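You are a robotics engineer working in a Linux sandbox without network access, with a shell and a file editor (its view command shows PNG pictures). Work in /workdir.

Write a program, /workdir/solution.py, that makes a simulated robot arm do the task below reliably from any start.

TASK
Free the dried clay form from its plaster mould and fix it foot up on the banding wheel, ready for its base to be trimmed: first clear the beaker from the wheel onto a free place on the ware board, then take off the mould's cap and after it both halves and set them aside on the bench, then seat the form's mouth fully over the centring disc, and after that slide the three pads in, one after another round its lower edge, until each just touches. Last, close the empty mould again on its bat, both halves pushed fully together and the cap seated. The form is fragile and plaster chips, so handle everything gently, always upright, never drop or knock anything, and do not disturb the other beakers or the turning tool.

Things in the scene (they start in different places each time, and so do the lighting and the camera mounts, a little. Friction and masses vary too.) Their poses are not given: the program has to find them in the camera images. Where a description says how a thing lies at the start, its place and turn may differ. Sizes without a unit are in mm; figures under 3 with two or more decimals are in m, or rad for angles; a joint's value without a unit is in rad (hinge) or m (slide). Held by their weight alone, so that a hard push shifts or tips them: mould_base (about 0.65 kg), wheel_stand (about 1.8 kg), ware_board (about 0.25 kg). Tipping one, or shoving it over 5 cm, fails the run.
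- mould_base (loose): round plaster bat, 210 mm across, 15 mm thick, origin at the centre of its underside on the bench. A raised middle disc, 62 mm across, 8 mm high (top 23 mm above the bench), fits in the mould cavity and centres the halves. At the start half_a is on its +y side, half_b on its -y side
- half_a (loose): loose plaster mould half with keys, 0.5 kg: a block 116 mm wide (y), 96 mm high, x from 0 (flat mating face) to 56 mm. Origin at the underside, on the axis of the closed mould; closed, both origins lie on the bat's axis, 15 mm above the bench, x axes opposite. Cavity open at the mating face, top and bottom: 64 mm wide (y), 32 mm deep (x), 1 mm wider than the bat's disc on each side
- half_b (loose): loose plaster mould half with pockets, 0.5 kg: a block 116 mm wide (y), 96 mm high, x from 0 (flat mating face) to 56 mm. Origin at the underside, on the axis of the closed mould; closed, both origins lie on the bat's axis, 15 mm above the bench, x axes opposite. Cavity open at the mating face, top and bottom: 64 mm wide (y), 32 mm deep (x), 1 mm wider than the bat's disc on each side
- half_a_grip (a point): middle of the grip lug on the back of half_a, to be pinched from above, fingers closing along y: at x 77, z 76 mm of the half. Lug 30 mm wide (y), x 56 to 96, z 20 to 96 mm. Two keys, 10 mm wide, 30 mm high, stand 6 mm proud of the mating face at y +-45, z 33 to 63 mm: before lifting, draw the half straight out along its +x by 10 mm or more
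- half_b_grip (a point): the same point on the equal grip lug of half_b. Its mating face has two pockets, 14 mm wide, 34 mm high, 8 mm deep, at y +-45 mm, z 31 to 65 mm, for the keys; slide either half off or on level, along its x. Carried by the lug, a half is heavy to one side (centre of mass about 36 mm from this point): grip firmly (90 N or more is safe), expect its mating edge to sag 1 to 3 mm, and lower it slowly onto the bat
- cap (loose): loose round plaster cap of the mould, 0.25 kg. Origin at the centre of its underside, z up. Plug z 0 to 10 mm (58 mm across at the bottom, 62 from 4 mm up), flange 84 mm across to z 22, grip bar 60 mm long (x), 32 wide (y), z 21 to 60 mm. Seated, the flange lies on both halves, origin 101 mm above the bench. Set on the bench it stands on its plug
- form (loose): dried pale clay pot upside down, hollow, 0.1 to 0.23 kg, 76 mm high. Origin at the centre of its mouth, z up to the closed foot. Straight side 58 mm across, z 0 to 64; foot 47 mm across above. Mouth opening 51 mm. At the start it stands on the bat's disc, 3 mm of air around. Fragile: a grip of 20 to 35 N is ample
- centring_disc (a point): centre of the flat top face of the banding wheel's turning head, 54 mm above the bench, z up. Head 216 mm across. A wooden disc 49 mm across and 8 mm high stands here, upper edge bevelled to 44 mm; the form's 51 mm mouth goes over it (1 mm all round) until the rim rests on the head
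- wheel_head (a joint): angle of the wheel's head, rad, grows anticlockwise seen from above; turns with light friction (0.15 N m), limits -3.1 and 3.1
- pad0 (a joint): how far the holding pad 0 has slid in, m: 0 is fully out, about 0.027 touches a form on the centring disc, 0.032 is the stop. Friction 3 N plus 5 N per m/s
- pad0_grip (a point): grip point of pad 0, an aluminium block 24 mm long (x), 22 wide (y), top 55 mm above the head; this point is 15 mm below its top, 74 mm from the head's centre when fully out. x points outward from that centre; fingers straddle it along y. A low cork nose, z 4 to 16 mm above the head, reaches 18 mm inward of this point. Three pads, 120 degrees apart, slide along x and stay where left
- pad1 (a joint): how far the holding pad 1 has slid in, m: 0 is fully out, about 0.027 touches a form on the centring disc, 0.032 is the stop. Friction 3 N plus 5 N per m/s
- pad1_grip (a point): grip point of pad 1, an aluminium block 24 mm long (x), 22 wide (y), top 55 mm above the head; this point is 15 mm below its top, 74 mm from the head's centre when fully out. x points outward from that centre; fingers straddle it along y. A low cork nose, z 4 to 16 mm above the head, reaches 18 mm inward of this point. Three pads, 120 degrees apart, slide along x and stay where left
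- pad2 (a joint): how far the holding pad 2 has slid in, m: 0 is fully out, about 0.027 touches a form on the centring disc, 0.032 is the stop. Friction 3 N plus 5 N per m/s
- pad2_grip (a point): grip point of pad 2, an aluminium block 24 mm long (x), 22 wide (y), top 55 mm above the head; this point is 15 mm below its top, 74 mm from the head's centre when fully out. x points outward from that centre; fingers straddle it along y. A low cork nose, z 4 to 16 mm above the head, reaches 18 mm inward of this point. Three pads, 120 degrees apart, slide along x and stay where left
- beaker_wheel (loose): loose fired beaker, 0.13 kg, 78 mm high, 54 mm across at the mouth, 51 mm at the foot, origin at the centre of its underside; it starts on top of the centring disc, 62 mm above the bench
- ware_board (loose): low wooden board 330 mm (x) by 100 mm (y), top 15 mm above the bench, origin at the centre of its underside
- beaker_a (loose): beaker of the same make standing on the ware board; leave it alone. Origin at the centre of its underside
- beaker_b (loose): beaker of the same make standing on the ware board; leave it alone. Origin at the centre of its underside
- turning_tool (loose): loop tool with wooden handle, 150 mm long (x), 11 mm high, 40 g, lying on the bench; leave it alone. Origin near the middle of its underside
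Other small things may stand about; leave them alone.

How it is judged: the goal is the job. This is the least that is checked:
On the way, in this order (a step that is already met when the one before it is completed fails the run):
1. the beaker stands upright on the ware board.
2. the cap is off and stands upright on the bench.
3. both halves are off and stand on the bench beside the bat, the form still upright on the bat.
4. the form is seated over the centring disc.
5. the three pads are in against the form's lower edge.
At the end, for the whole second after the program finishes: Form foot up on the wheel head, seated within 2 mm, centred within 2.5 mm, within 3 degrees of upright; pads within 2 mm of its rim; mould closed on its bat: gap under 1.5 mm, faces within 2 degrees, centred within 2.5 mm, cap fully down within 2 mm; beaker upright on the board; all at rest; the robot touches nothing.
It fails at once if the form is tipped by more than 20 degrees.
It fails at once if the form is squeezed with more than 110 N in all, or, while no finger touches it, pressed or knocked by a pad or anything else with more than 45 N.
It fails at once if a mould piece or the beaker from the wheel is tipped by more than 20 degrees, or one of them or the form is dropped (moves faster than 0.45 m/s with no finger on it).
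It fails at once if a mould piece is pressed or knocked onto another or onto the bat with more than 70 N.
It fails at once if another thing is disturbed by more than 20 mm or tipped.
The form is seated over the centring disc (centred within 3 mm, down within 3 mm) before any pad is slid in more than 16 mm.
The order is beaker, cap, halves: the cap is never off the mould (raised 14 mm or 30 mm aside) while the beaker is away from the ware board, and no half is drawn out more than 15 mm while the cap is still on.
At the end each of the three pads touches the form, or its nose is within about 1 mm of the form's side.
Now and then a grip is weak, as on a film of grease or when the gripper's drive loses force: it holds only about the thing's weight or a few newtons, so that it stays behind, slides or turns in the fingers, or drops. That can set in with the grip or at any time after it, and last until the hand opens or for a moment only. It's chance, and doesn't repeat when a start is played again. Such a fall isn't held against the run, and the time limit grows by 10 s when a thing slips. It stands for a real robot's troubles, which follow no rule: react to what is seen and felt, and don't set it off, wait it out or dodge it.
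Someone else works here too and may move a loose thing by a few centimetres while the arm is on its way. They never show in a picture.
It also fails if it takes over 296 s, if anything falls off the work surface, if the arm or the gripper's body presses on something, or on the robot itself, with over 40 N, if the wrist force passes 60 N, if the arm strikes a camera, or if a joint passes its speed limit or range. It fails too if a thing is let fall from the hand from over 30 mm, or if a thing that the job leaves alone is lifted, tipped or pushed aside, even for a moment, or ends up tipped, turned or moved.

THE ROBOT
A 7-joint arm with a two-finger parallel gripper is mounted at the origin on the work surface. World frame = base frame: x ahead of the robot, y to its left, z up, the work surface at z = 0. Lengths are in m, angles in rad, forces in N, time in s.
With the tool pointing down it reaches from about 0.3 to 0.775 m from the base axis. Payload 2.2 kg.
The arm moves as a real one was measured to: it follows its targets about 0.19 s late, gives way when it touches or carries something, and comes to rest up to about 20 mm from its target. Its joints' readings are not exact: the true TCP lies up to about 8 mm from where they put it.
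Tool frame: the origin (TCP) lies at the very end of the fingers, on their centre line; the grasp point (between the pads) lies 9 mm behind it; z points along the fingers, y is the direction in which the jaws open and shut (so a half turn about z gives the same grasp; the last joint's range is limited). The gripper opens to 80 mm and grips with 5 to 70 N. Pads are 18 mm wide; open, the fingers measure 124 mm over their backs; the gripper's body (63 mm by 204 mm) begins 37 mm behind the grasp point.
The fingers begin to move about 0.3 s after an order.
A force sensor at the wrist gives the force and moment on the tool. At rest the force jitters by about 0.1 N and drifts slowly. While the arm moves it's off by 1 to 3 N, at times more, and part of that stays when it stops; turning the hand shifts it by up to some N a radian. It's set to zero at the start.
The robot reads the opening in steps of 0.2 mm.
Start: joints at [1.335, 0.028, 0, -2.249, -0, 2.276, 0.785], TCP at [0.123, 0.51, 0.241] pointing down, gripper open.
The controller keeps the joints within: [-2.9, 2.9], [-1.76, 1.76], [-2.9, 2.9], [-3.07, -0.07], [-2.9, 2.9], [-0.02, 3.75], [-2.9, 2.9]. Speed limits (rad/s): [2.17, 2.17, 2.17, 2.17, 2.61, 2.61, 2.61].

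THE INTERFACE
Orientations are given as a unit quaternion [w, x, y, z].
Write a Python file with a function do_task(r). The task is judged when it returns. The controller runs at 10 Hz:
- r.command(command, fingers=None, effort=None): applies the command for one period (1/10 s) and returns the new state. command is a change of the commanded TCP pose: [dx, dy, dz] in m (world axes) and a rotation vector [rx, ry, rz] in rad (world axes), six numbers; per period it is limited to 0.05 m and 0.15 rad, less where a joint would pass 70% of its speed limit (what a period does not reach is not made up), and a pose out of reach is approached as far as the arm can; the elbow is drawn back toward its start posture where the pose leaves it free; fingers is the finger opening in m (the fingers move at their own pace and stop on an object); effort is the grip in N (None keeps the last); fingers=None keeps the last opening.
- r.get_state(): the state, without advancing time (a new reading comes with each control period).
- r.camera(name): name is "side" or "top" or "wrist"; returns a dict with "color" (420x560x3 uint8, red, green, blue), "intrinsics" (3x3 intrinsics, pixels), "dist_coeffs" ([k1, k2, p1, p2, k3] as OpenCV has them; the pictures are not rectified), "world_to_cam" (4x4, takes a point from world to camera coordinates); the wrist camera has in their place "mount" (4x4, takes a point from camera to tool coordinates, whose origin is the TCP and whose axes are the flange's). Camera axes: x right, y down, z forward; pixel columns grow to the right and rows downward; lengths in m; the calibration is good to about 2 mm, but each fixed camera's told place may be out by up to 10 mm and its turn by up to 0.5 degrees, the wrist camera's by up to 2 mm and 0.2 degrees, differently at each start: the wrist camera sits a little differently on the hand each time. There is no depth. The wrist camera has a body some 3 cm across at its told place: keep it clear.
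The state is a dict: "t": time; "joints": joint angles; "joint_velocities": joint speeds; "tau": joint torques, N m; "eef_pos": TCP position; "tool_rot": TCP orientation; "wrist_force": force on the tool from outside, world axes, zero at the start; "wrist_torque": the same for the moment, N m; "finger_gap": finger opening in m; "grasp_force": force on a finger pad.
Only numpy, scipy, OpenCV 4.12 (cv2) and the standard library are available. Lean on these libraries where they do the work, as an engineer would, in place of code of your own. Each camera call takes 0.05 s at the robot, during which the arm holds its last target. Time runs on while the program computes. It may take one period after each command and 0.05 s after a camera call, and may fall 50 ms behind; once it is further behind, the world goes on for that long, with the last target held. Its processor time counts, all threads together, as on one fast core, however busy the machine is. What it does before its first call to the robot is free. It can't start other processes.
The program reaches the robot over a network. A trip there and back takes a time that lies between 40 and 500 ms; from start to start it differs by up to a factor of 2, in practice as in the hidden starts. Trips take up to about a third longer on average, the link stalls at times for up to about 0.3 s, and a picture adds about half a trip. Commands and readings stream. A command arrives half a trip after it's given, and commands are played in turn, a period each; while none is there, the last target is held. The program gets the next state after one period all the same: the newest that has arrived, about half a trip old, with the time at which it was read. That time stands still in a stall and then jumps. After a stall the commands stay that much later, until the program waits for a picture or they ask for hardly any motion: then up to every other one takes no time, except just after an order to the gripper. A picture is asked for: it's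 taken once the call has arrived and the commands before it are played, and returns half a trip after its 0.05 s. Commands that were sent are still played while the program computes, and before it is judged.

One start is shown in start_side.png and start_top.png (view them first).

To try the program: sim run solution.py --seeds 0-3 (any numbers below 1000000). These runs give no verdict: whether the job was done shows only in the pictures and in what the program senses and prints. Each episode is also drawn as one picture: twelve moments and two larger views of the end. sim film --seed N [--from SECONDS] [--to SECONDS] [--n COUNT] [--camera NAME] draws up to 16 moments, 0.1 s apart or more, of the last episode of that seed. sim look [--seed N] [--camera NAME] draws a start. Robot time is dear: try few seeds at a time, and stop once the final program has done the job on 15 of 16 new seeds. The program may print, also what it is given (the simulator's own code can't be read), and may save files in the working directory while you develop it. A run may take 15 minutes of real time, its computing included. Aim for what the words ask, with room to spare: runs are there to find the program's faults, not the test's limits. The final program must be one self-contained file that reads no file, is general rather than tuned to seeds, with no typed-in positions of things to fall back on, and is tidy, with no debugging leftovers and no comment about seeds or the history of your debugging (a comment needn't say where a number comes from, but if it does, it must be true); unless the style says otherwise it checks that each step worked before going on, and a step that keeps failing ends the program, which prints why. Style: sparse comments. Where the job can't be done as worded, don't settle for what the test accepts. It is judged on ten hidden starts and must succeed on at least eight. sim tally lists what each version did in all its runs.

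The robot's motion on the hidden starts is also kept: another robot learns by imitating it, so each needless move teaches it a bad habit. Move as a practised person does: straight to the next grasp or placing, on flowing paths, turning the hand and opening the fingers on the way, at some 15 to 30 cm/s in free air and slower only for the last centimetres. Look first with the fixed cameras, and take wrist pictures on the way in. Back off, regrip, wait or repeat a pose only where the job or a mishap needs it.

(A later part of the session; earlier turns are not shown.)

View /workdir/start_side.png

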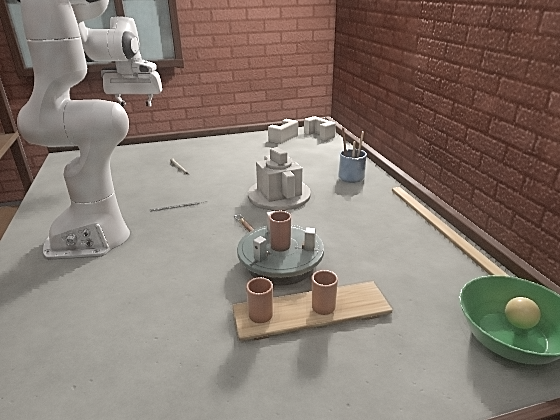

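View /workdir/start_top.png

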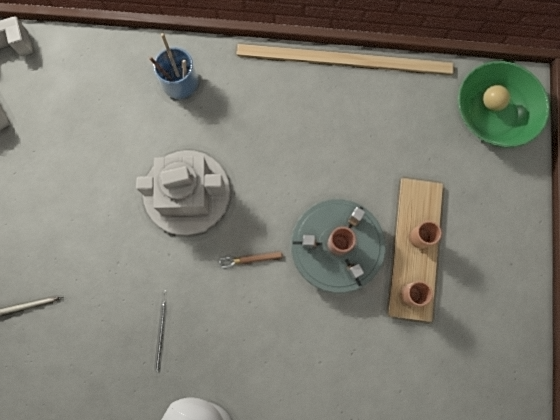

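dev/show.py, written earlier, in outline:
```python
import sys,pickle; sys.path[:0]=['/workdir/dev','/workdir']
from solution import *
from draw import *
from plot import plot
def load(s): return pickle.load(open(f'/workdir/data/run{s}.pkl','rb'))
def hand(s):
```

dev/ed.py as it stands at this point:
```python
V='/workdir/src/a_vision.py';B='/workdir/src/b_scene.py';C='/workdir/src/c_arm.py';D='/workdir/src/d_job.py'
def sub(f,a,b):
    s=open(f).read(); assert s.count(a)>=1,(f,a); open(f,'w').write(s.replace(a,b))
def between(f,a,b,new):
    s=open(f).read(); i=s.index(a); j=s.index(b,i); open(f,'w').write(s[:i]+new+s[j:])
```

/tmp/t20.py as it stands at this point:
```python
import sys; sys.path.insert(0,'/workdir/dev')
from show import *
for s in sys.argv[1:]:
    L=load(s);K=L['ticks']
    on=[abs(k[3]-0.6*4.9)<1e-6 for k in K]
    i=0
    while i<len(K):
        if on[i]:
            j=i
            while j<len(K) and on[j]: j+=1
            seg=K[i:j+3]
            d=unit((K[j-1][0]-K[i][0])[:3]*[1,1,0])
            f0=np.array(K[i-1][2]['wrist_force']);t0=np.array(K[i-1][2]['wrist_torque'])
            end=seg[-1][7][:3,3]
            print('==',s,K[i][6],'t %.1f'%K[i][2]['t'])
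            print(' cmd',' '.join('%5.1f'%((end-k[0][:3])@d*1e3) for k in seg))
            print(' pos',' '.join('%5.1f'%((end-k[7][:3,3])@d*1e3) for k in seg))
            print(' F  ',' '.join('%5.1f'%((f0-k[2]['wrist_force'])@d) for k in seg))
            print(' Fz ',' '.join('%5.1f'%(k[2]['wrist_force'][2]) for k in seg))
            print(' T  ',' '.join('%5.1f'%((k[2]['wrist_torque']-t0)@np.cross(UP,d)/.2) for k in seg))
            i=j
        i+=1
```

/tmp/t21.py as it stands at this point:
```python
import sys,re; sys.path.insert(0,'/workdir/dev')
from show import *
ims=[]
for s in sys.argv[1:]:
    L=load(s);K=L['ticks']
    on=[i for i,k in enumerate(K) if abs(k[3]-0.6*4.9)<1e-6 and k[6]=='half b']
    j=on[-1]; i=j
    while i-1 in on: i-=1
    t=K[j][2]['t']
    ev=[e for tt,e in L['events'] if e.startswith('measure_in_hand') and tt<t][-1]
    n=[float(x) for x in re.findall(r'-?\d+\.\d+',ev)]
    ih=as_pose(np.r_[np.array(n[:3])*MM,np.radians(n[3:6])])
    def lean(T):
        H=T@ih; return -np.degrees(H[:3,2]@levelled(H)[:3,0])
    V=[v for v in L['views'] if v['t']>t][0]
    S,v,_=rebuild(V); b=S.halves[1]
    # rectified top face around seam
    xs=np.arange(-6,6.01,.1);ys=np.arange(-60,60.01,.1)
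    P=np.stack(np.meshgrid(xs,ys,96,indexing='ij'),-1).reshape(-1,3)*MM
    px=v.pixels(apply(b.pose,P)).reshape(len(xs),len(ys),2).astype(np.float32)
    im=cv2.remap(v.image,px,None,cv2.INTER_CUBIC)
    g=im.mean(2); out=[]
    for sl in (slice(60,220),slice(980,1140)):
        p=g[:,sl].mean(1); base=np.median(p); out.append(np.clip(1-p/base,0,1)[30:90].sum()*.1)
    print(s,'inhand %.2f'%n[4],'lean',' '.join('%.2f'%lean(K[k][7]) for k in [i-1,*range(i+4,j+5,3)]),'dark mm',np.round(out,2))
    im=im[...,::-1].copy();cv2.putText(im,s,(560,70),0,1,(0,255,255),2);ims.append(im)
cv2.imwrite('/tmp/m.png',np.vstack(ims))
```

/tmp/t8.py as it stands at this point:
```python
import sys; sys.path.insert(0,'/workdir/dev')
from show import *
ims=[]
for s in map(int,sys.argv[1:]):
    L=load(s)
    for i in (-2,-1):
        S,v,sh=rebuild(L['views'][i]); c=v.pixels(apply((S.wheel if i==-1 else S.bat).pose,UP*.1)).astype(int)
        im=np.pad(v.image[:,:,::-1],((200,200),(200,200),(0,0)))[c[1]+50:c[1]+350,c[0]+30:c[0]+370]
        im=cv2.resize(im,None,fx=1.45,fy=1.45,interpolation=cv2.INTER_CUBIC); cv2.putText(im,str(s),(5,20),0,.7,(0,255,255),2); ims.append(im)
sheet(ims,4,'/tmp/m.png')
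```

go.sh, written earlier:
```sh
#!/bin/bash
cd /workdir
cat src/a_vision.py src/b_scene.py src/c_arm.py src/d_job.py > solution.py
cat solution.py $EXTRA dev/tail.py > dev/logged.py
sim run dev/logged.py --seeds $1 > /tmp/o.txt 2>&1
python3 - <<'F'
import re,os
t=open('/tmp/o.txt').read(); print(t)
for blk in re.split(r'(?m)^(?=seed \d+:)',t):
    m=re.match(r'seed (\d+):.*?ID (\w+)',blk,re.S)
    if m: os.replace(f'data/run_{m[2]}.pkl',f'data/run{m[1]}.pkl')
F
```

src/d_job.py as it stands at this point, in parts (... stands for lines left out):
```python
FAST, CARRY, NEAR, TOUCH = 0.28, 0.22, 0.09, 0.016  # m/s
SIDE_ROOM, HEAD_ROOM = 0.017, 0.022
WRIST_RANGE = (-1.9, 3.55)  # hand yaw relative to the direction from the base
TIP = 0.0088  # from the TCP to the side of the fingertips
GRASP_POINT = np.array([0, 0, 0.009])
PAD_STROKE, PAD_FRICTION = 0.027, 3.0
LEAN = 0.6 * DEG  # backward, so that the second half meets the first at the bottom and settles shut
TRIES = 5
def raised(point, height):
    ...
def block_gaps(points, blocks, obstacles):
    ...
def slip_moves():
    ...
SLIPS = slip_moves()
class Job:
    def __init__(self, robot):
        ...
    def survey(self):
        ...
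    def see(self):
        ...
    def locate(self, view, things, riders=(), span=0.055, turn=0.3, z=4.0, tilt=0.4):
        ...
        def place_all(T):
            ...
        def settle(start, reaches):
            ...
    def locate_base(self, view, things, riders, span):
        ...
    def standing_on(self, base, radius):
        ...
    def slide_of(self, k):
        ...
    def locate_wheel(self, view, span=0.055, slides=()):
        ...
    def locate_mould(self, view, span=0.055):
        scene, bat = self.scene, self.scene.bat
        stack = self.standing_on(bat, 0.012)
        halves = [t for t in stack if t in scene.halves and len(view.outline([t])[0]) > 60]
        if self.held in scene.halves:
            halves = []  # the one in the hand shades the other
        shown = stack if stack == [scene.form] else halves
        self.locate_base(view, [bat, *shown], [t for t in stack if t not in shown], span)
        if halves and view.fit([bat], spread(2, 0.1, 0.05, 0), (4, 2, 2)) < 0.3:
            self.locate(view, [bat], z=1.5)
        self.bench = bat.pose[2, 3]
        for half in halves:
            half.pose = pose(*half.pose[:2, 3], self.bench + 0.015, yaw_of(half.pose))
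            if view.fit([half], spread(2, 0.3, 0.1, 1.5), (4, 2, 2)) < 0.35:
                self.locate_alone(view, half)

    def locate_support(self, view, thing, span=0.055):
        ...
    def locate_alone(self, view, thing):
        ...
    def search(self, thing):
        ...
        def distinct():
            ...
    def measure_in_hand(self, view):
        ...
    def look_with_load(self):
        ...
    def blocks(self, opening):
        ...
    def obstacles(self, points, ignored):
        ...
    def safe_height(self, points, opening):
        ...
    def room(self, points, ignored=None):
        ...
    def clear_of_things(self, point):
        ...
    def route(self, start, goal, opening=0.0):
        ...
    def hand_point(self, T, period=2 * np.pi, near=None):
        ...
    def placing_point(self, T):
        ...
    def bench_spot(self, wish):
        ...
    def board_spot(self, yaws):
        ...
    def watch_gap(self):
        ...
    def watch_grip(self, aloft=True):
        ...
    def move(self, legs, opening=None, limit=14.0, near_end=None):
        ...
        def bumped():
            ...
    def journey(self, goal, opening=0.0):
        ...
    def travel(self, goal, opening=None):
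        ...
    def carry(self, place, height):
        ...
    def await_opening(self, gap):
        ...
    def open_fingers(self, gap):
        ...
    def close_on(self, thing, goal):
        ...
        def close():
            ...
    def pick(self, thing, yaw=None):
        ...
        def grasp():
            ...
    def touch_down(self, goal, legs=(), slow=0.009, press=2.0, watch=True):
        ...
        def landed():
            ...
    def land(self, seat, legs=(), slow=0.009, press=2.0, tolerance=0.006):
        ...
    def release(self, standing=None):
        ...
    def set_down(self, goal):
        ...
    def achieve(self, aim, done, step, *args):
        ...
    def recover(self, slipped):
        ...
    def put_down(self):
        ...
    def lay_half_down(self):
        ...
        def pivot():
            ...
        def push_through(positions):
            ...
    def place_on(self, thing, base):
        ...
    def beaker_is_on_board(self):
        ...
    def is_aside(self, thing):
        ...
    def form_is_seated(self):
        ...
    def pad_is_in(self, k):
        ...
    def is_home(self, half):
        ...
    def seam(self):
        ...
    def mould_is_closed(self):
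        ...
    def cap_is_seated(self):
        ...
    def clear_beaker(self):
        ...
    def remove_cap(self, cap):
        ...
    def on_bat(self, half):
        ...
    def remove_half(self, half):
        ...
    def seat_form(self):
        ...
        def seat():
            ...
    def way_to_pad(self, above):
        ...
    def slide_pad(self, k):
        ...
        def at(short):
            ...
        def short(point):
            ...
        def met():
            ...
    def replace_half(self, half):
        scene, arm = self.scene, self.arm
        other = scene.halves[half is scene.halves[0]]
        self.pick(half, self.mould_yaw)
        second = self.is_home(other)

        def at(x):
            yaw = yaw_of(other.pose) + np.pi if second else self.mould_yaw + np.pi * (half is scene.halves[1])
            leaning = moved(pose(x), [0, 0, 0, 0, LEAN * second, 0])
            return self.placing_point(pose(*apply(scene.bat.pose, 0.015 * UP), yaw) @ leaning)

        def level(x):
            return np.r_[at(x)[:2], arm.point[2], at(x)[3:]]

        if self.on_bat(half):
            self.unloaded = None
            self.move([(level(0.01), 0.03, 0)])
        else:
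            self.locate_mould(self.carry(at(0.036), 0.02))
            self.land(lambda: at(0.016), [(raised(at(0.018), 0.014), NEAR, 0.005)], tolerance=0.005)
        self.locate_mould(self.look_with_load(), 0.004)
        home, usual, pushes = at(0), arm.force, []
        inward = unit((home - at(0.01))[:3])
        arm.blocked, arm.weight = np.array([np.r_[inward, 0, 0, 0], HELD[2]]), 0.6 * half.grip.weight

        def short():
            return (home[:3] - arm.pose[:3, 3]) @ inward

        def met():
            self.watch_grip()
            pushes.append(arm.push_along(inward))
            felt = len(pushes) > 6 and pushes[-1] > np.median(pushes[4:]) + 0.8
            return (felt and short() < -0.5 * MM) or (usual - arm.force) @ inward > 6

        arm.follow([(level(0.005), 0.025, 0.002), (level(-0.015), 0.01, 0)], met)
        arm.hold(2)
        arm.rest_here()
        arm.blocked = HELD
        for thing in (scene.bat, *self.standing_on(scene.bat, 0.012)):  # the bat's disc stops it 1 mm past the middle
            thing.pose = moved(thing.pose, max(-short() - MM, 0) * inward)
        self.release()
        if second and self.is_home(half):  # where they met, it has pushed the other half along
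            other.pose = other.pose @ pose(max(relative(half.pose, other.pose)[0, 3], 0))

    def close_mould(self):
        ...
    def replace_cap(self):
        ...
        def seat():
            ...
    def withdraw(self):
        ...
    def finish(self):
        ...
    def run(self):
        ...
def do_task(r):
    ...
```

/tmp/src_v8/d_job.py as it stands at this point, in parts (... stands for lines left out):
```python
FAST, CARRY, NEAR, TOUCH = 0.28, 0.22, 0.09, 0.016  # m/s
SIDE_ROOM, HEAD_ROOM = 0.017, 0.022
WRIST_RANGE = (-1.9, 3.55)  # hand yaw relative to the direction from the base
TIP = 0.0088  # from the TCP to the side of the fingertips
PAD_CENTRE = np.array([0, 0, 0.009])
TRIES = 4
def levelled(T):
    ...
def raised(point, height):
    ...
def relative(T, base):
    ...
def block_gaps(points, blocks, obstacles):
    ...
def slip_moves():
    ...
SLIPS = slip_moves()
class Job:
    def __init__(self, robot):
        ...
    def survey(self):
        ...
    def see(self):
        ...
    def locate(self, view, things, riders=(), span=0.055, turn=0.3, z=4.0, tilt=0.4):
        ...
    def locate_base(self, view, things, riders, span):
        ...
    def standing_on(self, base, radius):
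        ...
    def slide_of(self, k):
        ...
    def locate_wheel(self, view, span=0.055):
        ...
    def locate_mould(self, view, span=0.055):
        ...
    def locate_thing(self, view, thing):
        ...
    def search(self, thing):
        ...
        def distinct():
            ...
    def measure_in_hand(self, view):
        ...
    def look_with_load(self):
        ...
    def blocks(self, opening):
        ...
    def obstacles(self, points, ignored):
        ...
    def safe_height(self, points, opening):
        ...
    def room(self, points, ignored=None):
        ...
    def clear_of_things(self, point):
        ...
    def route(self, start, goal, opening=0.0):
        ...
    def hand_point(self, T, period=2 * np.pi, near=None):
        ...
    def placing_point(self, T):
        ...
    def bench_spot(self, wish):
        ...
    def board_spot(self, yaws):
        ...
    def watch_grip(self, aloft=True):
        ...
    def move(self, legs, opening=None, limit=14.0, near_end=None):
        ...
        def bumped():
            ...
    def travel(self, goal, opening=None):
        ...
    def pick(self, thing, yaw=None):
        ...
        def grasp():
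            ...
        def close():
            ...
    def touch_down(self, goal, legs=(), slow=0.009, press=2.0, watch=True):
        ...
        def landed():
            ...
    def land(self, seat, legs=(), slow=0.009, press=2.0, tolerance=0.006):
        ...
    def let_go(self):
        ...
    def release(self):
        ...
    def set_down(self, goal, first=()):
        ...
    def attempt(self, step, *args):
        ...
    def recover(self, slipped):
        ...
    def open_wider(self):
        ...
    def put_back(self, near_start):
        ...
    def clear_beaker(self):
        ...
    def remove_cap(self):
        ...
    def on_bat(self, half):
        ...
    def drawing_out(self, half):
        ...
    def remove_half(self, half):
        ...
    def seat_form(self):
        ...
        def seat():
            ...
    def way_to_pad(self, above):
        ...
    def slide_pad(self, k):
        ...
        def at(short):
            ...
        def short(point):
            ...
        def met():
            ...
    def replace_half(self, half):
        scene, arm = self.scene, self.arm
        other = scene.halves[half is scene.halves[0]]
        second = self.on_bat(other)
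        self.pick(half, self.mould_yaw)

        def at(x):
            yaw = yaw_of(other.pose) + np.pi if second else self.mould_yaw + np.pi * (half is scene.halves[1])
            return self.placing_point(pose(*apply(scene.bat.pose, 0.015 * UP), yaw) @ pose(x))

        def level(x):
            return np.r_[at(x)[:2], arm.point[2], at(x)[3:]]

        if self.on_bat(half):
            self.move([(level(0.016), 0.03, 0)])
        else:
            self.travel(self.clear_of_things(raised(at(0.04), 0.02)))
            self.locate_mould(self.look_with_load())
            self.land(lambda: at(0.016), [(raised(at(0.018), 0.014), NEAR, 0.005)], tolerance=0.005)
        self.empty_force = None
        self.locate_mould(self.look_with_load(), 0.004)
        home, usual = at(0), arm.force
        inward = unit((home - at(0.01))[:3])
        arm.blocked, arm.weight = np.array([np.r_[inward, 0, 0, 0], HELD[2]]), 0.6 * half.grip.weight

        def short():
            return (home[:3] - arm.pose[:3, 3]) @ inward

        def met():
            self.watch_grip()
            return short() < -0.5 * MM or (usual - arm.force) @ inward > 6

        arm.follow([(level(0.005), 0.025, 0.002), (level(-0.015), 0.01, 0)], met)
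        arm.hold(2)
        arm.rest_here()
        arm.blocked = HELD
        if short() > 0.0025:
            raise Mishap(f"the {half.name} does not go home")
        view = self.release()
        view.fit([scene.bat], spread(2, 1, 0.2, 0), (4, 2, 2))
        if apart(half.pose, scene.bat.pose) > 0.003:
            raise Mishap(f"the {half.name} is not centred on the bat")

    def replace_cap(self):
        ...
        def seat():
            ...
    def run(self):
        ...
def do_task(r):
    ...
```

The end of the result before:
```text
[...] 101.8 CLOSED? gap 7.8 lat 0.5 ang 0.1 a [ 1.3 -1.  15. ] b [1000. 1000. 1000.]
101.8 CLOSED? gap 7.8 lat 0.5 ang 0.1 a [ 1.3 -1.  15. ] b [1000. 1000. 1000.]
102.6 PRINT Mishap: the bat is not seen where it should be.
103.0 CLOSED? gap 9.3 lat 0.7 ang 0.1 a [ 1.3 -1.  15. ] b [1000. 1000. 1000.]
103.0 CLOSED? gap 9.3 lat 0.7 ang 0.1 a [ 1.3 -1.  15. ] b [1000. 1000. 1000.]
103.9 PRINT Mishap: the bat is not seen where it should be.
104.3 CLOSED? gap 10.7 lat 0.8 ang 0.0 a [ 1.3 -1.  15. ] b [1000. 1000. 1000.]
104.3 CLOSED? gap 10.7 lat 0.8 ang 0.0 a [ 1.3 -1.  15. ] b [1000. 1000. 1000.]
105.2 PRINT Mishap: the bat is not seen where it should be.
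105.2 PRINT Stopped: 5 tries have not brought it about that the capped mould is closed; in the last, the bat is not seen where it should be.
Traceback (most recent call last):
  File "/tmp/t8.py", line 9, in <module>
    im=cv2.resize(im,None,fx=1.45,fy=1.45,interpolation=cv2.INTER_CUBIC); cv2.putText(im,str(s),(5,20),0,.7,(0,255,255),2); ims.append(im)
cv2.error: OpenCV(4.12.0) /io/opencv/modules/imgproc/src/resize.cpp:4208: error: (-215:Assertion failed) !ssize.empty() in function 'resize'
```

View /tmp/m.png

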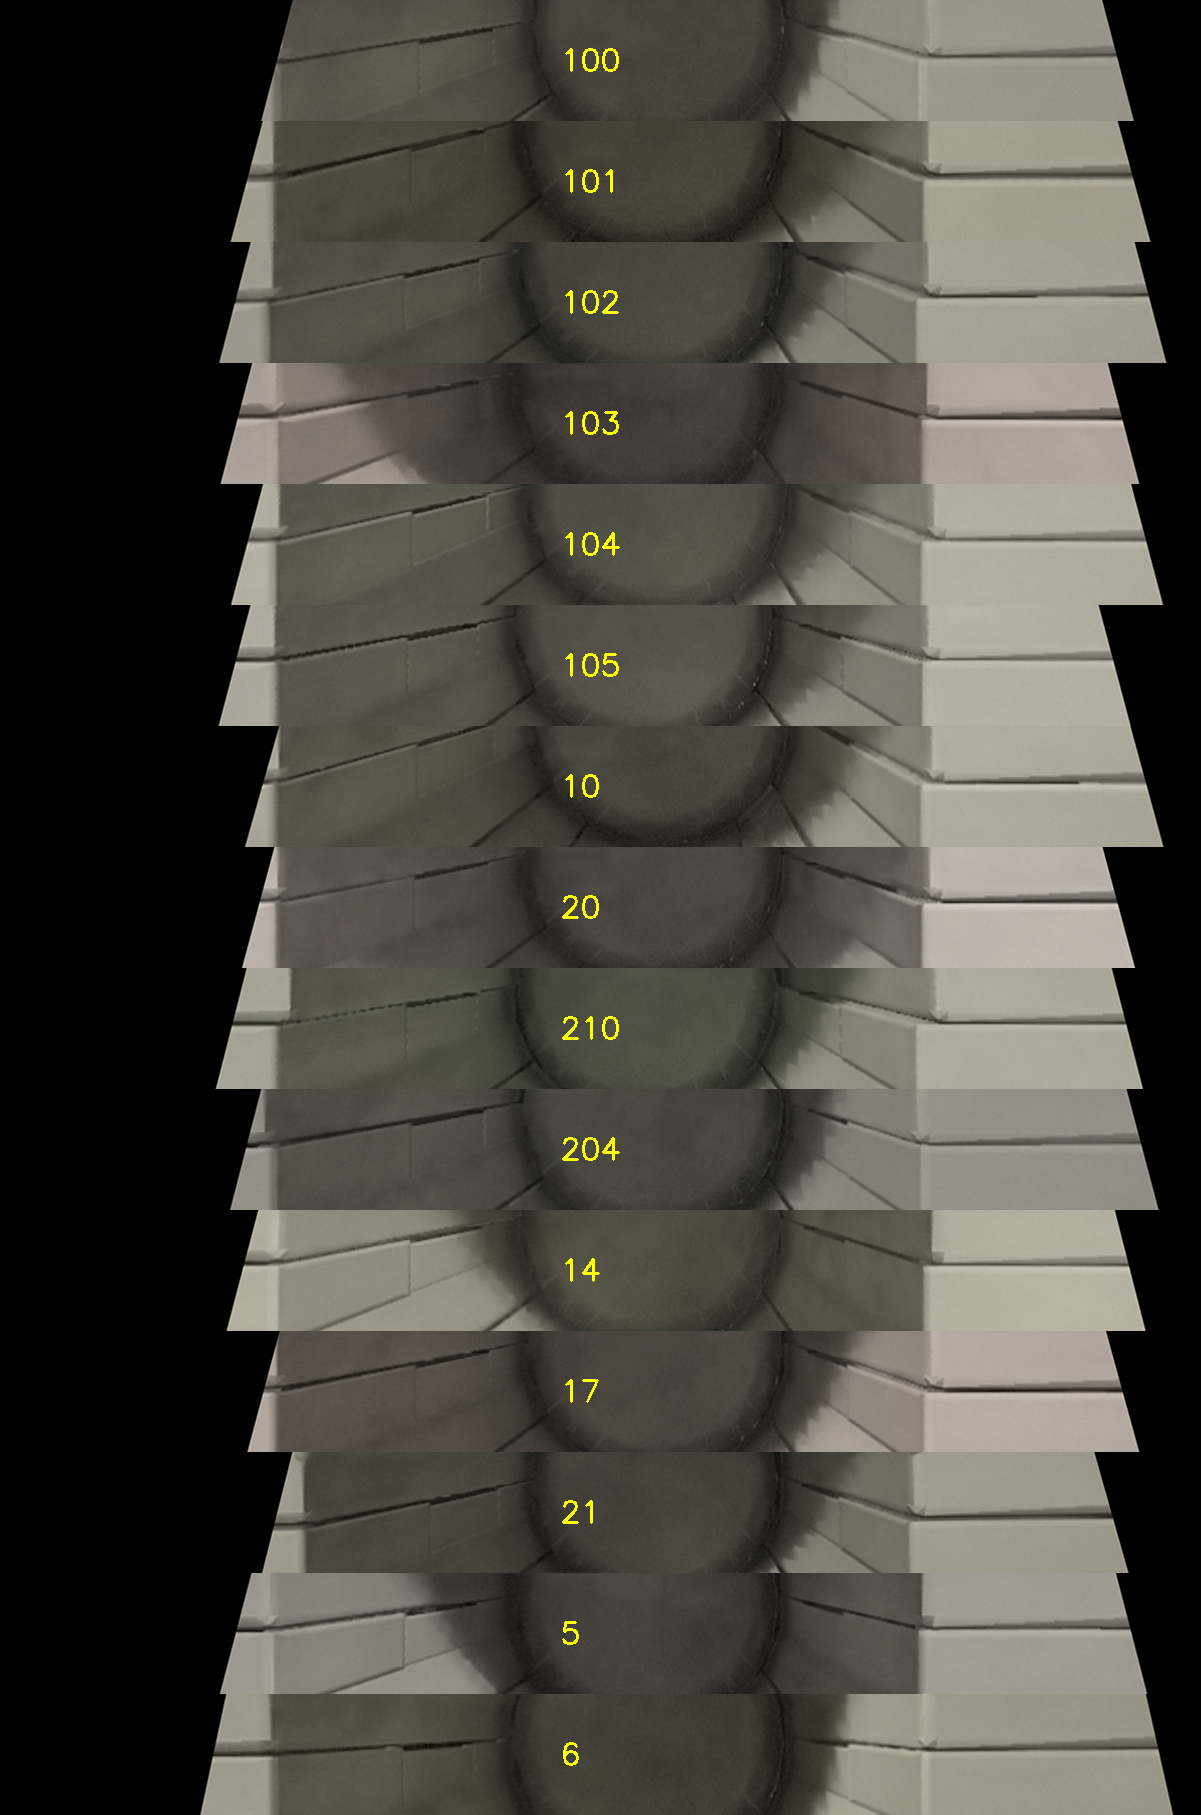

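```bash
cd /workdir && python3 dev/show.py 210 ev 95 103 | cut -c1-150; cat > /tmp/t22.py <<'E'
import sys; sys.path.insert(0,'/workdir/dev')
from show import *
for s in sys.argv[1:]:
    L=load(s); out=[]
    for i,V in enumerate(L['views']):
        if any('bat' in n for n,_,_ in V['fits']):
            S,v,_=rebuild(V,False); out.append('%d:%d'%(i,len(v.outline([S.bat])[0])))
    print(s,*out)
E
python3 /tmp/t22.py 210 204 100 101 102 103 104 105 10 20; sim film --seed 210 --from 95 --to 105 --n 12 --camera wrist
```

```text
95.7 VIEW 26 v=[-1.  1. -1.  2.  2.  8.]
95.7   find bat+half a+half b 0.45 [615.3 59.4 3.5 | 0.04 -0.01 94.4] d=[-2.3 -1.7 -0.0 | 0.04 -0.01 -0.7]
95.7   fit bat+half a+half b 0.70 [615.3 59.4 3.5 | 0.05 -0.00 94.3] d=[0.0 0.0 -0.0 | 0.02 0.01 -0.0]
95.7   misread [0.28 0.32 0.2 ]
95.7   fit bat 0.74 [615.4 59.5 3.4 | 0.04 -0.00 94.3] d=[0.1 0.1 -0.0 | 0.00 -0.00 -0.0]
95.7   fit half a 0.63 [616.2 59.8 18.4 | 0.00 0.00 92.8] d=[0.1 0.2 -0.0 | 0.00 0.00 -0.0]
95.7   fit half b 0.72 [615.3 59.9 18.5 | -0.00 0.00 -87.2] d=[-0.6 -0.1 0.1 | -0.00 0.00 0.5]
95.7 PRINT INJECT seam
95.7 CLOSED? gap 1.9 lat 0.8 ang -0.0 a [ 0.3 -0.8 15. ] b [-1.5  0.  15.1]
95.7 PRINT Mishap: the check that the capped mould is closed has failed.
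95.7 CLOSED? gap 1.9 lat 0.8 ang -0.0 a [ 0.3 -0.8 15. ] b [-1.5  0.  15.1]
95.7 CLOSED? gap 1.9 lat 0.8 ang -0.0 a [ 0.3 -0.8 15. ] b [-1.5  0.  15.1]
96.7 VIEW 27 v=[ 0.  2.  0.  3. -3.  2.]
96.7   find bat+half a+half b 0.38 [615.2 59.6 3.4 | 0.02 0.00 94.3] d=[-0.1 0.1 -0.0 | 0.02 0.00 -0.0]
96.7   fit bat+half a+half b 0.56 [615.2 59.5 3.4 | 0.02 0.00 94.3] d=[-0.0 -0.0 -0.0 | -0.00 -0.00 0.0]
96.7   misread [0.27 0.31 0.2 ]
96.7   fit bat 0.78 [615.2 59.6 3.4 | 0.02 0.00 94.3] d=[0.0 0.1 -0.0 | 0.00 -0.00 -0.0]
96.7   fit half a 0.63 [616.1 59.9 18.4 | -0.00 0.00 92.8] d=[0.0 -0.0 -0.0 | -0.00 0.00 0.0]
96.7   fit half b 0.77 [615.0 59.8 18.4 | 0.00 0.00 -86.9] d=[-0.3 1.8 0.0 | 0.00 0.00 0.3]
96.7 PRINT INJECT seam
96.7 CLOSED? gap 2.0 lat 1.1 ang 0.2 a [ 0.2 -0.9 15. ] b [-1.7  0.3 15. ]
98.4 VIEW 28 v=[ 1. -0. -0. -0. -3.  5.]
98.4   find bat+half b 0.42 [614.2 61.8 3.4 | -0.02 0.06 94.4] d=[-1.1 2.2 0.0 | -0.02 0.06 0.1]
98.4   fit bat+half b 0.74 [614.2 61.8 3.4 | -0.03 0.10 94.4] d=[-0.0 -0.0 0.0 | -0.02 0.04 -0.0]
98.4   misread [0.28 0.29 0.2 ]
98.4   fit bat 0.71 [614.2 60.7 3.4 | -0.03 0.08 94.4] d=[-0.0 -1.1 0.0 | -0.00 -0.00 0.0]
98.4   fit half b 0.75 [614.0 60.0 18.5 | 0.00 0.00 -86.7] d=[-0.0 -0.0 0.1 | 0.00 0.00 0.2]
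98.4   find half b 0.77 [614.0 60.5 19.0 | 0.25 -0.02 -86.6] d=[-0.1 0.5 0.5 | 0.25 -0.02 0.1]
98.4   fit half b 0.78 [614.0 60.9 19.2 | 0.48 -0.04 -86.6] d=[0.0 0.4 0.2 | 0.23 -0.03 0.0]
100.2 pick -> [75.3 0.0 -66.2 | 0.00 0.00 -180.0] gap 29.7
101.4 VIEW 29 v=[ 0. -0.  0. -2. -1.  2.]
101.4   fit half b 0.43 [614.9 54.1 19.5 | 0.47 -0.01 -87.0] d=[-0.0 0.2 -0.4 | -0.07 -0.00 0.0]
101.4   fit_from half b 0.52 [613.0 89.2 70.3 | 43.90 2.32 -87.0] d=[-1.9 35.2 50.8 | 43.43 2.31 0.0]
101.4 measure_in_hand -> [75.5 0.0 -66.6 | 0.00 0.07 -180.0] gap 29.7
101.4   find bat 0.07 [618.8 56.8 3.4 | -0.00 0.00 94.4] d=[4.6 -3.9 -0.0 | -0.00 0.00 0.0]
101.4   fit bat 0.00 [618.8 56.8 3.4 | -0.00 0.00 94.4] d=[0.0 0.0 0.0 | 0.00 0.00 0.0]
101.4   fit bat 0.00 [618.5 57.0 3.4 | -0.00 0.00 94.4] d=[0.0 0.0 0.0 | 0.00 0.00 0.0]
101.4   fit bat 0.00 [614.5 56.7 3.4 | -0.00 0.00 94.4] d=[0.0 0.0 0.0 | 0.00 0.00 0.0]
101.4   fit bat 0.00 [610.5 56.4 3.4 | -0.00 0.00 94.4] d=[0.0 0.0 0.0 | 0.00 0.00 0.0]
101.4   fit bat 0.00 [618.2 61.0 3.4 | -0.00 0.00 94.4] d=[0.0 0.0 0.0 | 0.00 0.00 0.0]
101.4   fit bat 0.00 [614.2 60.7 3.4 | -0.00 0.00 94.4] d=[0.0 0.0 0.0 | 0.00 0.00 0.0]
101.4   fit bat 0.00 [610.2 60.4 3.4 | -0.00 0.00 94.4] d=[0.0 0.0 0.0 | 0.00 0.00 0.0]
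101.4   fit bat 0.00 [617.9 65.0 3.4 | -0.00 0.00 94.4] d=[0.0 0.0 0.0 | 0.00 0.00 0.0]
101.4   fit bat 0.00 [613.9 64.7 3.4 | -0.00 0.00 94.4] d=[0.0 0.0 0.0 | 0.00 0.00 0.0]
101.4   fit bat 0.00 [609.9 64.4 3.4 | -0.00 0.00 94.4] d=[0.0 0.0 0.0 | 0.00 0.00 0.0]
101.4 PRINT Mishap: the bat is not seen where it should be.
101.8 VIEW 30 v=[-1. -0. -0.  0.  1. -0.]
101.8   fit half b 0.44 [614.9 54.3 19.6 | 0.61 -0.01 -87.0] d=[-0.0 0.2 0.1 | 0.14 0.01 0.0]
101.8   fit_from half b 0.53 [612.8 93.4 74.7 | 44.36 2.33 -86.9] d=[-2.1 39.1 55.1 | 43.75 2.32 0.0]
101.8 measure_in_hand -> [75.7 0.0 -66.4 | 0.00 -0.07 -180.0] gap 29.7
101.8 CLOSED? gap 7.8 lat 0.5 ang 0.1 a [ 1.3 -1.  15. ] b [1000. 1000. 1000.]
101.8 CLOSED? gap 7.8 lat 0.5 ang 0.1 a [ 1.3 -1.  15. ] b [1000. 1000. 1000.]
101.8 pick -> [75.7 0.0 -66.4 | 0.00 -0.07 -180.0] gap 29.7
102.6 VIEW 31 v=[-1. -3.  1. -1.  1.  4.]
102.6   fit half b 0.45 [614.9 53.9 19.6 | 0.61 -0.00 -87.0] d=[-0.0 0.1 0.1 | 0.05 0.00 0.0]
102.6   fit_from half b 0.51 [612.9 93.1 74.8 | 44.33 2.32 -87.0] d=[-2.1 39.2 55.2 | 43.73 2.31 0.0]
102.6 measure_in_hand -> [75.8 0.1 -66.4 | 0.00 -0.12 -180.0] gap 29.7
102.6   find bat 0.04 [620.2 60.5 3.4 | -0.00 -0.00 94.4] d=[6.0 -0.2 0.0 | -0.00 -0.00 -0.0]
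102.6   fit bat 0.00 [620.2 60.5 3.4 | -0.00 -0.00 94.4] d=[0.0 0.0 0.0 | 0.00 0.00 0.0]
102.6   fit bat 0.00 [618.5 57.0 3.4 | 0.00 0.00 94.4] d=[0.0 0.0 0.0 | 0.00 0.00 0.0]
102.6   fit bat 0.00 [614.5 56.7 3.4 | 0.00 0.00 94.4] d=[0.0 0.0 0.0 | 0.00 0.00 0.0]
102.6   fit bat 0.00 [610.5 56.4 3.4 | 0.00 0.00 94.4] d=[0.0 0.0 0.0 | 0.00 0.00 0.0]
102.6   fit bat 0.00 [618.2 61.0 3.4 | 0.00 0.00 94.4] d=[0.0 0.0 0.0 | 0.00 0.00 0.0]
102.6   fit bat 0.00 [614.2 60.7 3.4 | 0.00 0.00 94.4] d=[0.0 0.0 0.0 | 0.00 0.00 0.0]
102.6   fit bat 0.00 [610.2 60.4 3.4 | 0.00 0.00 94.4] d=[0.0 0.0 0.0 | 0.00 0.00 0.0]
102.6   fit bat 0.00 [617.9 65.0 3.4 | 0.00 0.00 94.4] d=[0.0 0.0 0.0 | 0.00 0.00 0.0]
102.6   fit bat 0.00 [613.9 64.7 3.4 | 0.00 0.00 94.4] d=[0.0 0.0 0.0 | 0.00 0.00 0.0]
102.6   fit bat 0.00 [609.9 64.4 3.4 | 0.00 0.00 94.4] d=[0.0 0.0 0.0 | 0.00 0.00 0.0]
102.6 PRINT Mishap: the bat is not seen where it should be.
103.0 VIEW 32 v=[-1. -0. -0. -0.  1.  1.]
103.0   fit half b 0.42 [614.9 52.7 19.7 | 0.63 -0.00 -87.0] d=[-0.0 0.1 0.0 | 0.02 0.00 0.0]
103.0   fit_from half b 0.47 [612.9 89.1 72.1 | 44.33 2.33 -86.9] d=[-2.0 36.4 52.4 | 43.70 2.31 0.0]
103.0 measure_in_hand -> [75.9 0.1 -66.3 | 0.00 -0.15 -180.0] gap 29.7
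103.0 CLOSED? gap 9.3 lat 0.7 ang 0.1 a [ 1.3 -1.  15. ] b [1000. 1000. 1000.]
103.0 CLOSED? gap 9.3 lat 0.7 ang 0.1 a [ 1.3 -1.  15. ] b [1000. 1000. 1000.]
103.0 pick -> [75.9 0.1 -66.3 | 0.00 -0.15 -180.0] gap 29.7
210 0:44 5:120 7:162 9:41 11:237 16:127 17:147 18:143 20:45 21:42 22:46 24:103 25:91 26:66 27:60 28:31 29:0 31:0 33:0 35:0
204 0:24 5:127 7:161 9:35 14:237 19:134 25:149 26:144 28:43 29:40 30:44 32:108 33:85 34:66
100 0:44 5:127 7:162 9:36 11:237 16:135 17:147 18:144 23:39 25:40 26:41 27:46 29:128 30:90 31:71
101 0:52 5:128 7:163 9:143 10:161 12:35 14:237 19:134 20:146 21:146 23:43 24:41 25:44 27:109 28:83 29:65
102 0:36 5:128 7:91 8:129 10:161 15:36 17:236 22:127 23:148 24:145 26:46 27:40 28:44 30:126 31:89 32:68
103 0:50 5:128 7:162 9:143 10:163 12:37 14:237 19:136 20:147 21:143 23:43 24:40 25:44 27:132 28:89 29:72
104 0:46 5:128 7:160 9:34 11:237 16:126 17:147 18:145 20:43 21:40 22:44 24:132 25:85 26:67
105 0:42 5:127 7:161 9:144 10:162 12:34 14:230 19:129 20:148 21:147 23:42 24:41 25:43 27:122 28:80 29:68
10 0:40 5:123 7:161 9:143 10:161 12:37 14:237 19:130 20:147 21:144 23:45 24:40 25:44 27:111 28:89 29:65
20 0:42 8:113 10:161 12:34 14:231 24:147 25:144 27:42 28:41 29:42 31:100 32:79 33:62
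picture: /workdir/pics/part_6_210.png
```

```bash
cd /workdir && python3 - <<'E'
import sys; sys.path.insert(0,'dev')
from ed import *
sub(D,'''        scene, bat = self.scene, self.scene.bat
        stack = self.standing_on(bat, 0.012)
''','''        scene, bat = self.scene, self.scene.bat
        if len(view.outline([bat])[0]) < 20:  # from close by, the cap or the form hides it
            return
        stack = self.standing_on(bat, 0.012)
''')
between(D,'''        if self.on_bat(half):
            self.unloaded = None
''','''        home, usual, pushes''','''        if self.is_aside(scene.cap):
            if self.on_bat(half):
                self.unloaded = None
                self.move([(level(0.01), 0.03, 0)])
            else:
                self.locate_mould(self.carry(at(0.036), 0.02))
                self.land(lambda: at(0.016), [(raised(at(0.018), 0.014), NEAR, 0.005)], tolerance=0.005)
            self.locate_mould(self.look_with_load(), 0.004)
''')
E
sed -n '/def replace_half/,/def replace_cap/p' src/d_job.py
```

```text
    def replace_half(self, half):
        scene, arm = self.scene, self.arm
        other = scene.halves[half is scene.halves[0]]
        self.pick(half, self.mould_yaw)
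        second = self.is_home(other)

        def at(x):
            yaw = yaw_of(other.pose) + np.pi if second else self.mould_yaw + np.pi * (half is scene.halves[1])
            leaning = moved(pose(x), [0, 0, 0, 0, LEAN * second, 0])
            return self.placing_point(pose(*apply(scene.bat.pose, 0.015 * UP), yaw) @ leaning)

        def level(x):
            return np.r_[at(x)[:2], arm.point[2], at(x)[3:]]

        if self.is_aside(scene.cap):
            if self.on_bat(half):
                self.unloaded = None
                self.move([(level(0.01), 0.03, 0)])
            else:
                self.locate_mould(self.carry(at(0.036), 0.02))
                self.land(lambda: at(0.016), [(raised(at(0.018), 0.014), NEAR, 0.005)], tolerance=0.005)
            self.locate_mould(self.look_with_load(), 0.004)
        home, usual, pushes = at(0), arm.force, []
        inward = unit((home - at(0.01))[:3])
        arm.blocked, arm.weight = np.array([np.r_[inward, 0, 0, 0], HELD[2]]), 0.6 * half.grip.weight

        def short():
            return (home[:3] - arm.pose[:3, 3]) @ inward

        def met():
            self.watch_grip()
            pushes.append(arm.push_along(inward))
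            felt = len(pushes) > 6 and pushes[-1] > np.median(pushes[4:]) + 0.8
            return (felt and short() < -0.5 * MM) or (usual - arm.force) @ inward > 6

        arm.follow([(level(0.005), 0.025, 0.002), (level(-0.015), 0.01, 0)], met)
        arm.hold(2)
        arm.rest_here()
        arm.blocked = HELD
        for thing in (scene.bat, *self.standing_on(scene.bat, 0.012)):  # the bat's disc stops it 1 mm past the middle
            thing.pose = moved(thing.pose, max(-short() - MM, 0) * inward)
        self.release()
        if second and self.is_home(half):  # where they met, it has pushed the other half along
            other.pose = other.pose @ pose(max(relative(half.pose, other.pose)[0, 3], 0))

    def close_mould(self):
        a, b = self.scene.halves
        if {a, b} <= set(self.standing_on(self.scene.bat, 0.006)):  # the view from above is surer than the close one
            self.withdraw()
            if self.mould_is_closed():
                return
        a_stands_out = relative(self.scene.bat.pose, a.pose)[0, 3] < -0.002 and self.is_home(b)
        self.replace_half(b if self.is_home(a) and not a_stands_out else a)

    def replace_cap(self):
```

```bash
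cd /workdir && python3 - <<'E'
import sys; sys.path.insert(0,'dev')
from ed import *
between(D,'''        if self.is_aside(scene.cap):
            if self.on_bat(half):
''','''        home, usual, pushes''','''        if self.on_bat(half):
            self.unloaded = None
            self.move([(level(0.004 if capped else 0.01), 0.03, 0)])
        else:
            self.locate_mould(self.carry(at(0.036), 0.02))
            self.land(lambda: at(0.016), [(raised(at(0.018), 0.014), NEAR, 0.005)], tolerance=0.005)
        if not capped:  # the cap would fill the picture
            self.locate_mould(self.look_with_load(), 0.004)
''')
sub(D,'''        second = self.is_home(other)
''','''        second, capped = self.is_home(other), apart(scene.cap.pose, scene.bat.pose) < 0.03
''')
sub(D,'arm.follow([(level(0.005), 0.025, 0.002), (level(-0.015), 0.01, 0)], met)','arm.follow([(level(0.004), 0.025, 0.002), (level(-0.015), 0.01, 0)], met)')
E
EXTRA=dev/inj_close.py dev/go.sh 209 | tail -14; python3 /tmp/t20.py 209; python3 dev/show.py 209 ev 60 130 | grep -E "CLOSED|CHECK|PRINT|touch"; python3 /tmp/t21.py 209 2>/dev/null; python3 /tmp/t8.py 209
```

View /tmp/m.png

```text
  peaks (forces smoothed over 0.04 s; joint_speed as a share of its limit): {'wrist_N': 6.36, 'joint_speed': 0.43}
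  printed:
    64.4 Mishap: the grip on the half a has gone weak.
    72.0 INJECT bat seen 7 mm too near
    83.8 INJECT bat seen 7 mm too near
    97.5 INJECT seam
    97.5 Done. As seen: form 0.4 mm off centre, mould 2.1 mm off centre, seam 1.4 mm and 0.2 degrees.
    job time 97.5
    FINAL gap 1.4 lat 0.2 ang -0.2 off a 0.7 b 2.1 cap dz -0.0
    AUDIT form off 1.1 dz -0.1 tilt 0.8 pad gaps [-0.1, 0.4, -0.5]
    ID 58cffe
seed 209 drawn, picture: /workdir/pics/film_73_209.png
1 run

== 209 half a t 72.2
 cmd  17.8  17.1  15.8  14.1  12.4  11.0   9.9   8.8   7.9   6.9   5.9   4.9   3.9   2.9   1.9   0.9  -0.1  -1.1  -2.0  -3.0  -4.0  -4.8  -5.5  -5.9  -5.9  -5.9   0.0   0.0   0.0
 pos  18.5  18.5  18.6  18.3  17.8  17.3  16.5  15.6  14.6  13.5  12.4  11.4  10.4   9.5   8.6   7.5   6.6   5.5   4.4   3.4   2.3   1.4   0.4   0.1   0.1   0.0   0.0   0.0   0.0
 F    -0.3  -0.3  -0.5   0.2   0.3   0.4   0.3   0.6   0.4   0.8   0.7   0.5   0.5   0.4   0.1   0.2   0.2   0.4   0.3   0.6   0.7   0.4   0.6   1.2   1.3   1.5   1.3   1.3   1.2
 Fz   -2.4  -2.3  -3.3  -4.0  -4.0  -3.5  -3.8  -3.7  -3.7  -3.9  -4.2  -3.7  -3.9  -3.8  -3.8  -3.7  -4.0  -3.8  -3.6  -3.5  -3.7  -3.6  -3.4  -3.8  -3.7  -3.8  -3.8  -3.8  -3.9
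 T    -0.6  -0.6  -0.6   0.6   0.5   0.7   0.8   0.8   0.8   0.7   0.8   0.8   0.8   0.8   0.9   0.9   0.8   0.8   0.7   0.8   0.8   0.8   0.9   1.9   2.0   2.1   2.1   2.0   2.0
== 209 half b t 84.0
 cmd  14.5  13.8  12.5  10.8   9.2   7.9   6.8   5.8   4.8   3.8   2.8   1.8   0.8  -0.1  -1.1  -2.1  -3.1  -4.1  -4.1  -4.1   0.1   0.1   0.1
 pos  14.7  14.7  14.7  14.5  13.8  12.6  10.9   9.4   8.2   7.4   6.4   5.6   4.6   3.6   2.6   1.7   0.9   0.2   0.1   0.1  -0.0  -0.0   0.0
 F     0.2   0.2   0.1   0.2   0.1  -0.1  -0.0  -0.2  -0.0   0.2   0.2  -0.0   0.2   0.0  -0.1   0.1   0.1   1.1   1.5   1.8   1.5   1.6   0.9
 Fz   -0.6  -0.6  -1.1  -2.5  -3.3  -3.4  -3.2  -3.0  -3.3  -3.2  -2.9  -3.1  -3.4  -2.9  -3.0  -3.0  -3.2  -3.2  -2.9  -2.9  -2.7  -3.0  -3.0
 T     0.2   0.2   0.1   0.3   0.1   0.1   0.1   0.1   0.1   0.0   0.1   0.1  -0.0   0.1   0.2   0.1   0.1   1.4   1.9   2.4   2.2   2.3   1.5
64.4 PRINT Mishap: the grip on the half a has gone weak.
71.8 touch_down -> 0.5 mm
72.0 PRINT INJECT bat seen 7 mm too near
83.6 touch_down -> 1.5 mm
83.8 PRINT INJECT bat seen 7 mm too near
86.6 CLOSED? gap -0.0 lat 0.0 ang 0.0 a [ 0.2  0.3 15. ] b [ 0.2  0.3 15.7]
86.6 CLOSED? gap -0.0 lat 0.0 ang 0.0 a [ 0.2  0.3 15. ] b [ 0.2  0.3 15.7]
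95.1 touch_down -> -0.4 mm
95.7 CHECK cap_is_seated cap [ -0.4  -0.9 100.8] tilt 0.1
95.7 CLOSED? gap -0.5 lat -0.0 ang -0.2 a [-0.4 -0.2 15. ] b [ 0.2 -0.2 15. ]
95.7 CHECK cap_is_seated cap [ -0.4  -0.9 100.8] tilt 0.1
97.5 PRINT INJECT seam
97.5 CLOSED? gap 1.4 lat 0.2 ang -0.2 a [-0.6 -0.2 14.9] b [-2.1 -0.  15.1]
97.5 CHECK cap_is_seated cap [ -0.6  -0.8 100.8] tilt 0.3
97.5 PRINT Done. As seen: form 0.4 mm off centre, mould 2.1 mm off centre, seam 1.4 mm and 0.2 degrees.
209 inhand 0.82 lean -0.61 -0.61 -0.55 -0.56 -0.56 -0.57 -0.55 -0.55 dark mm [ nan 0.27]
```

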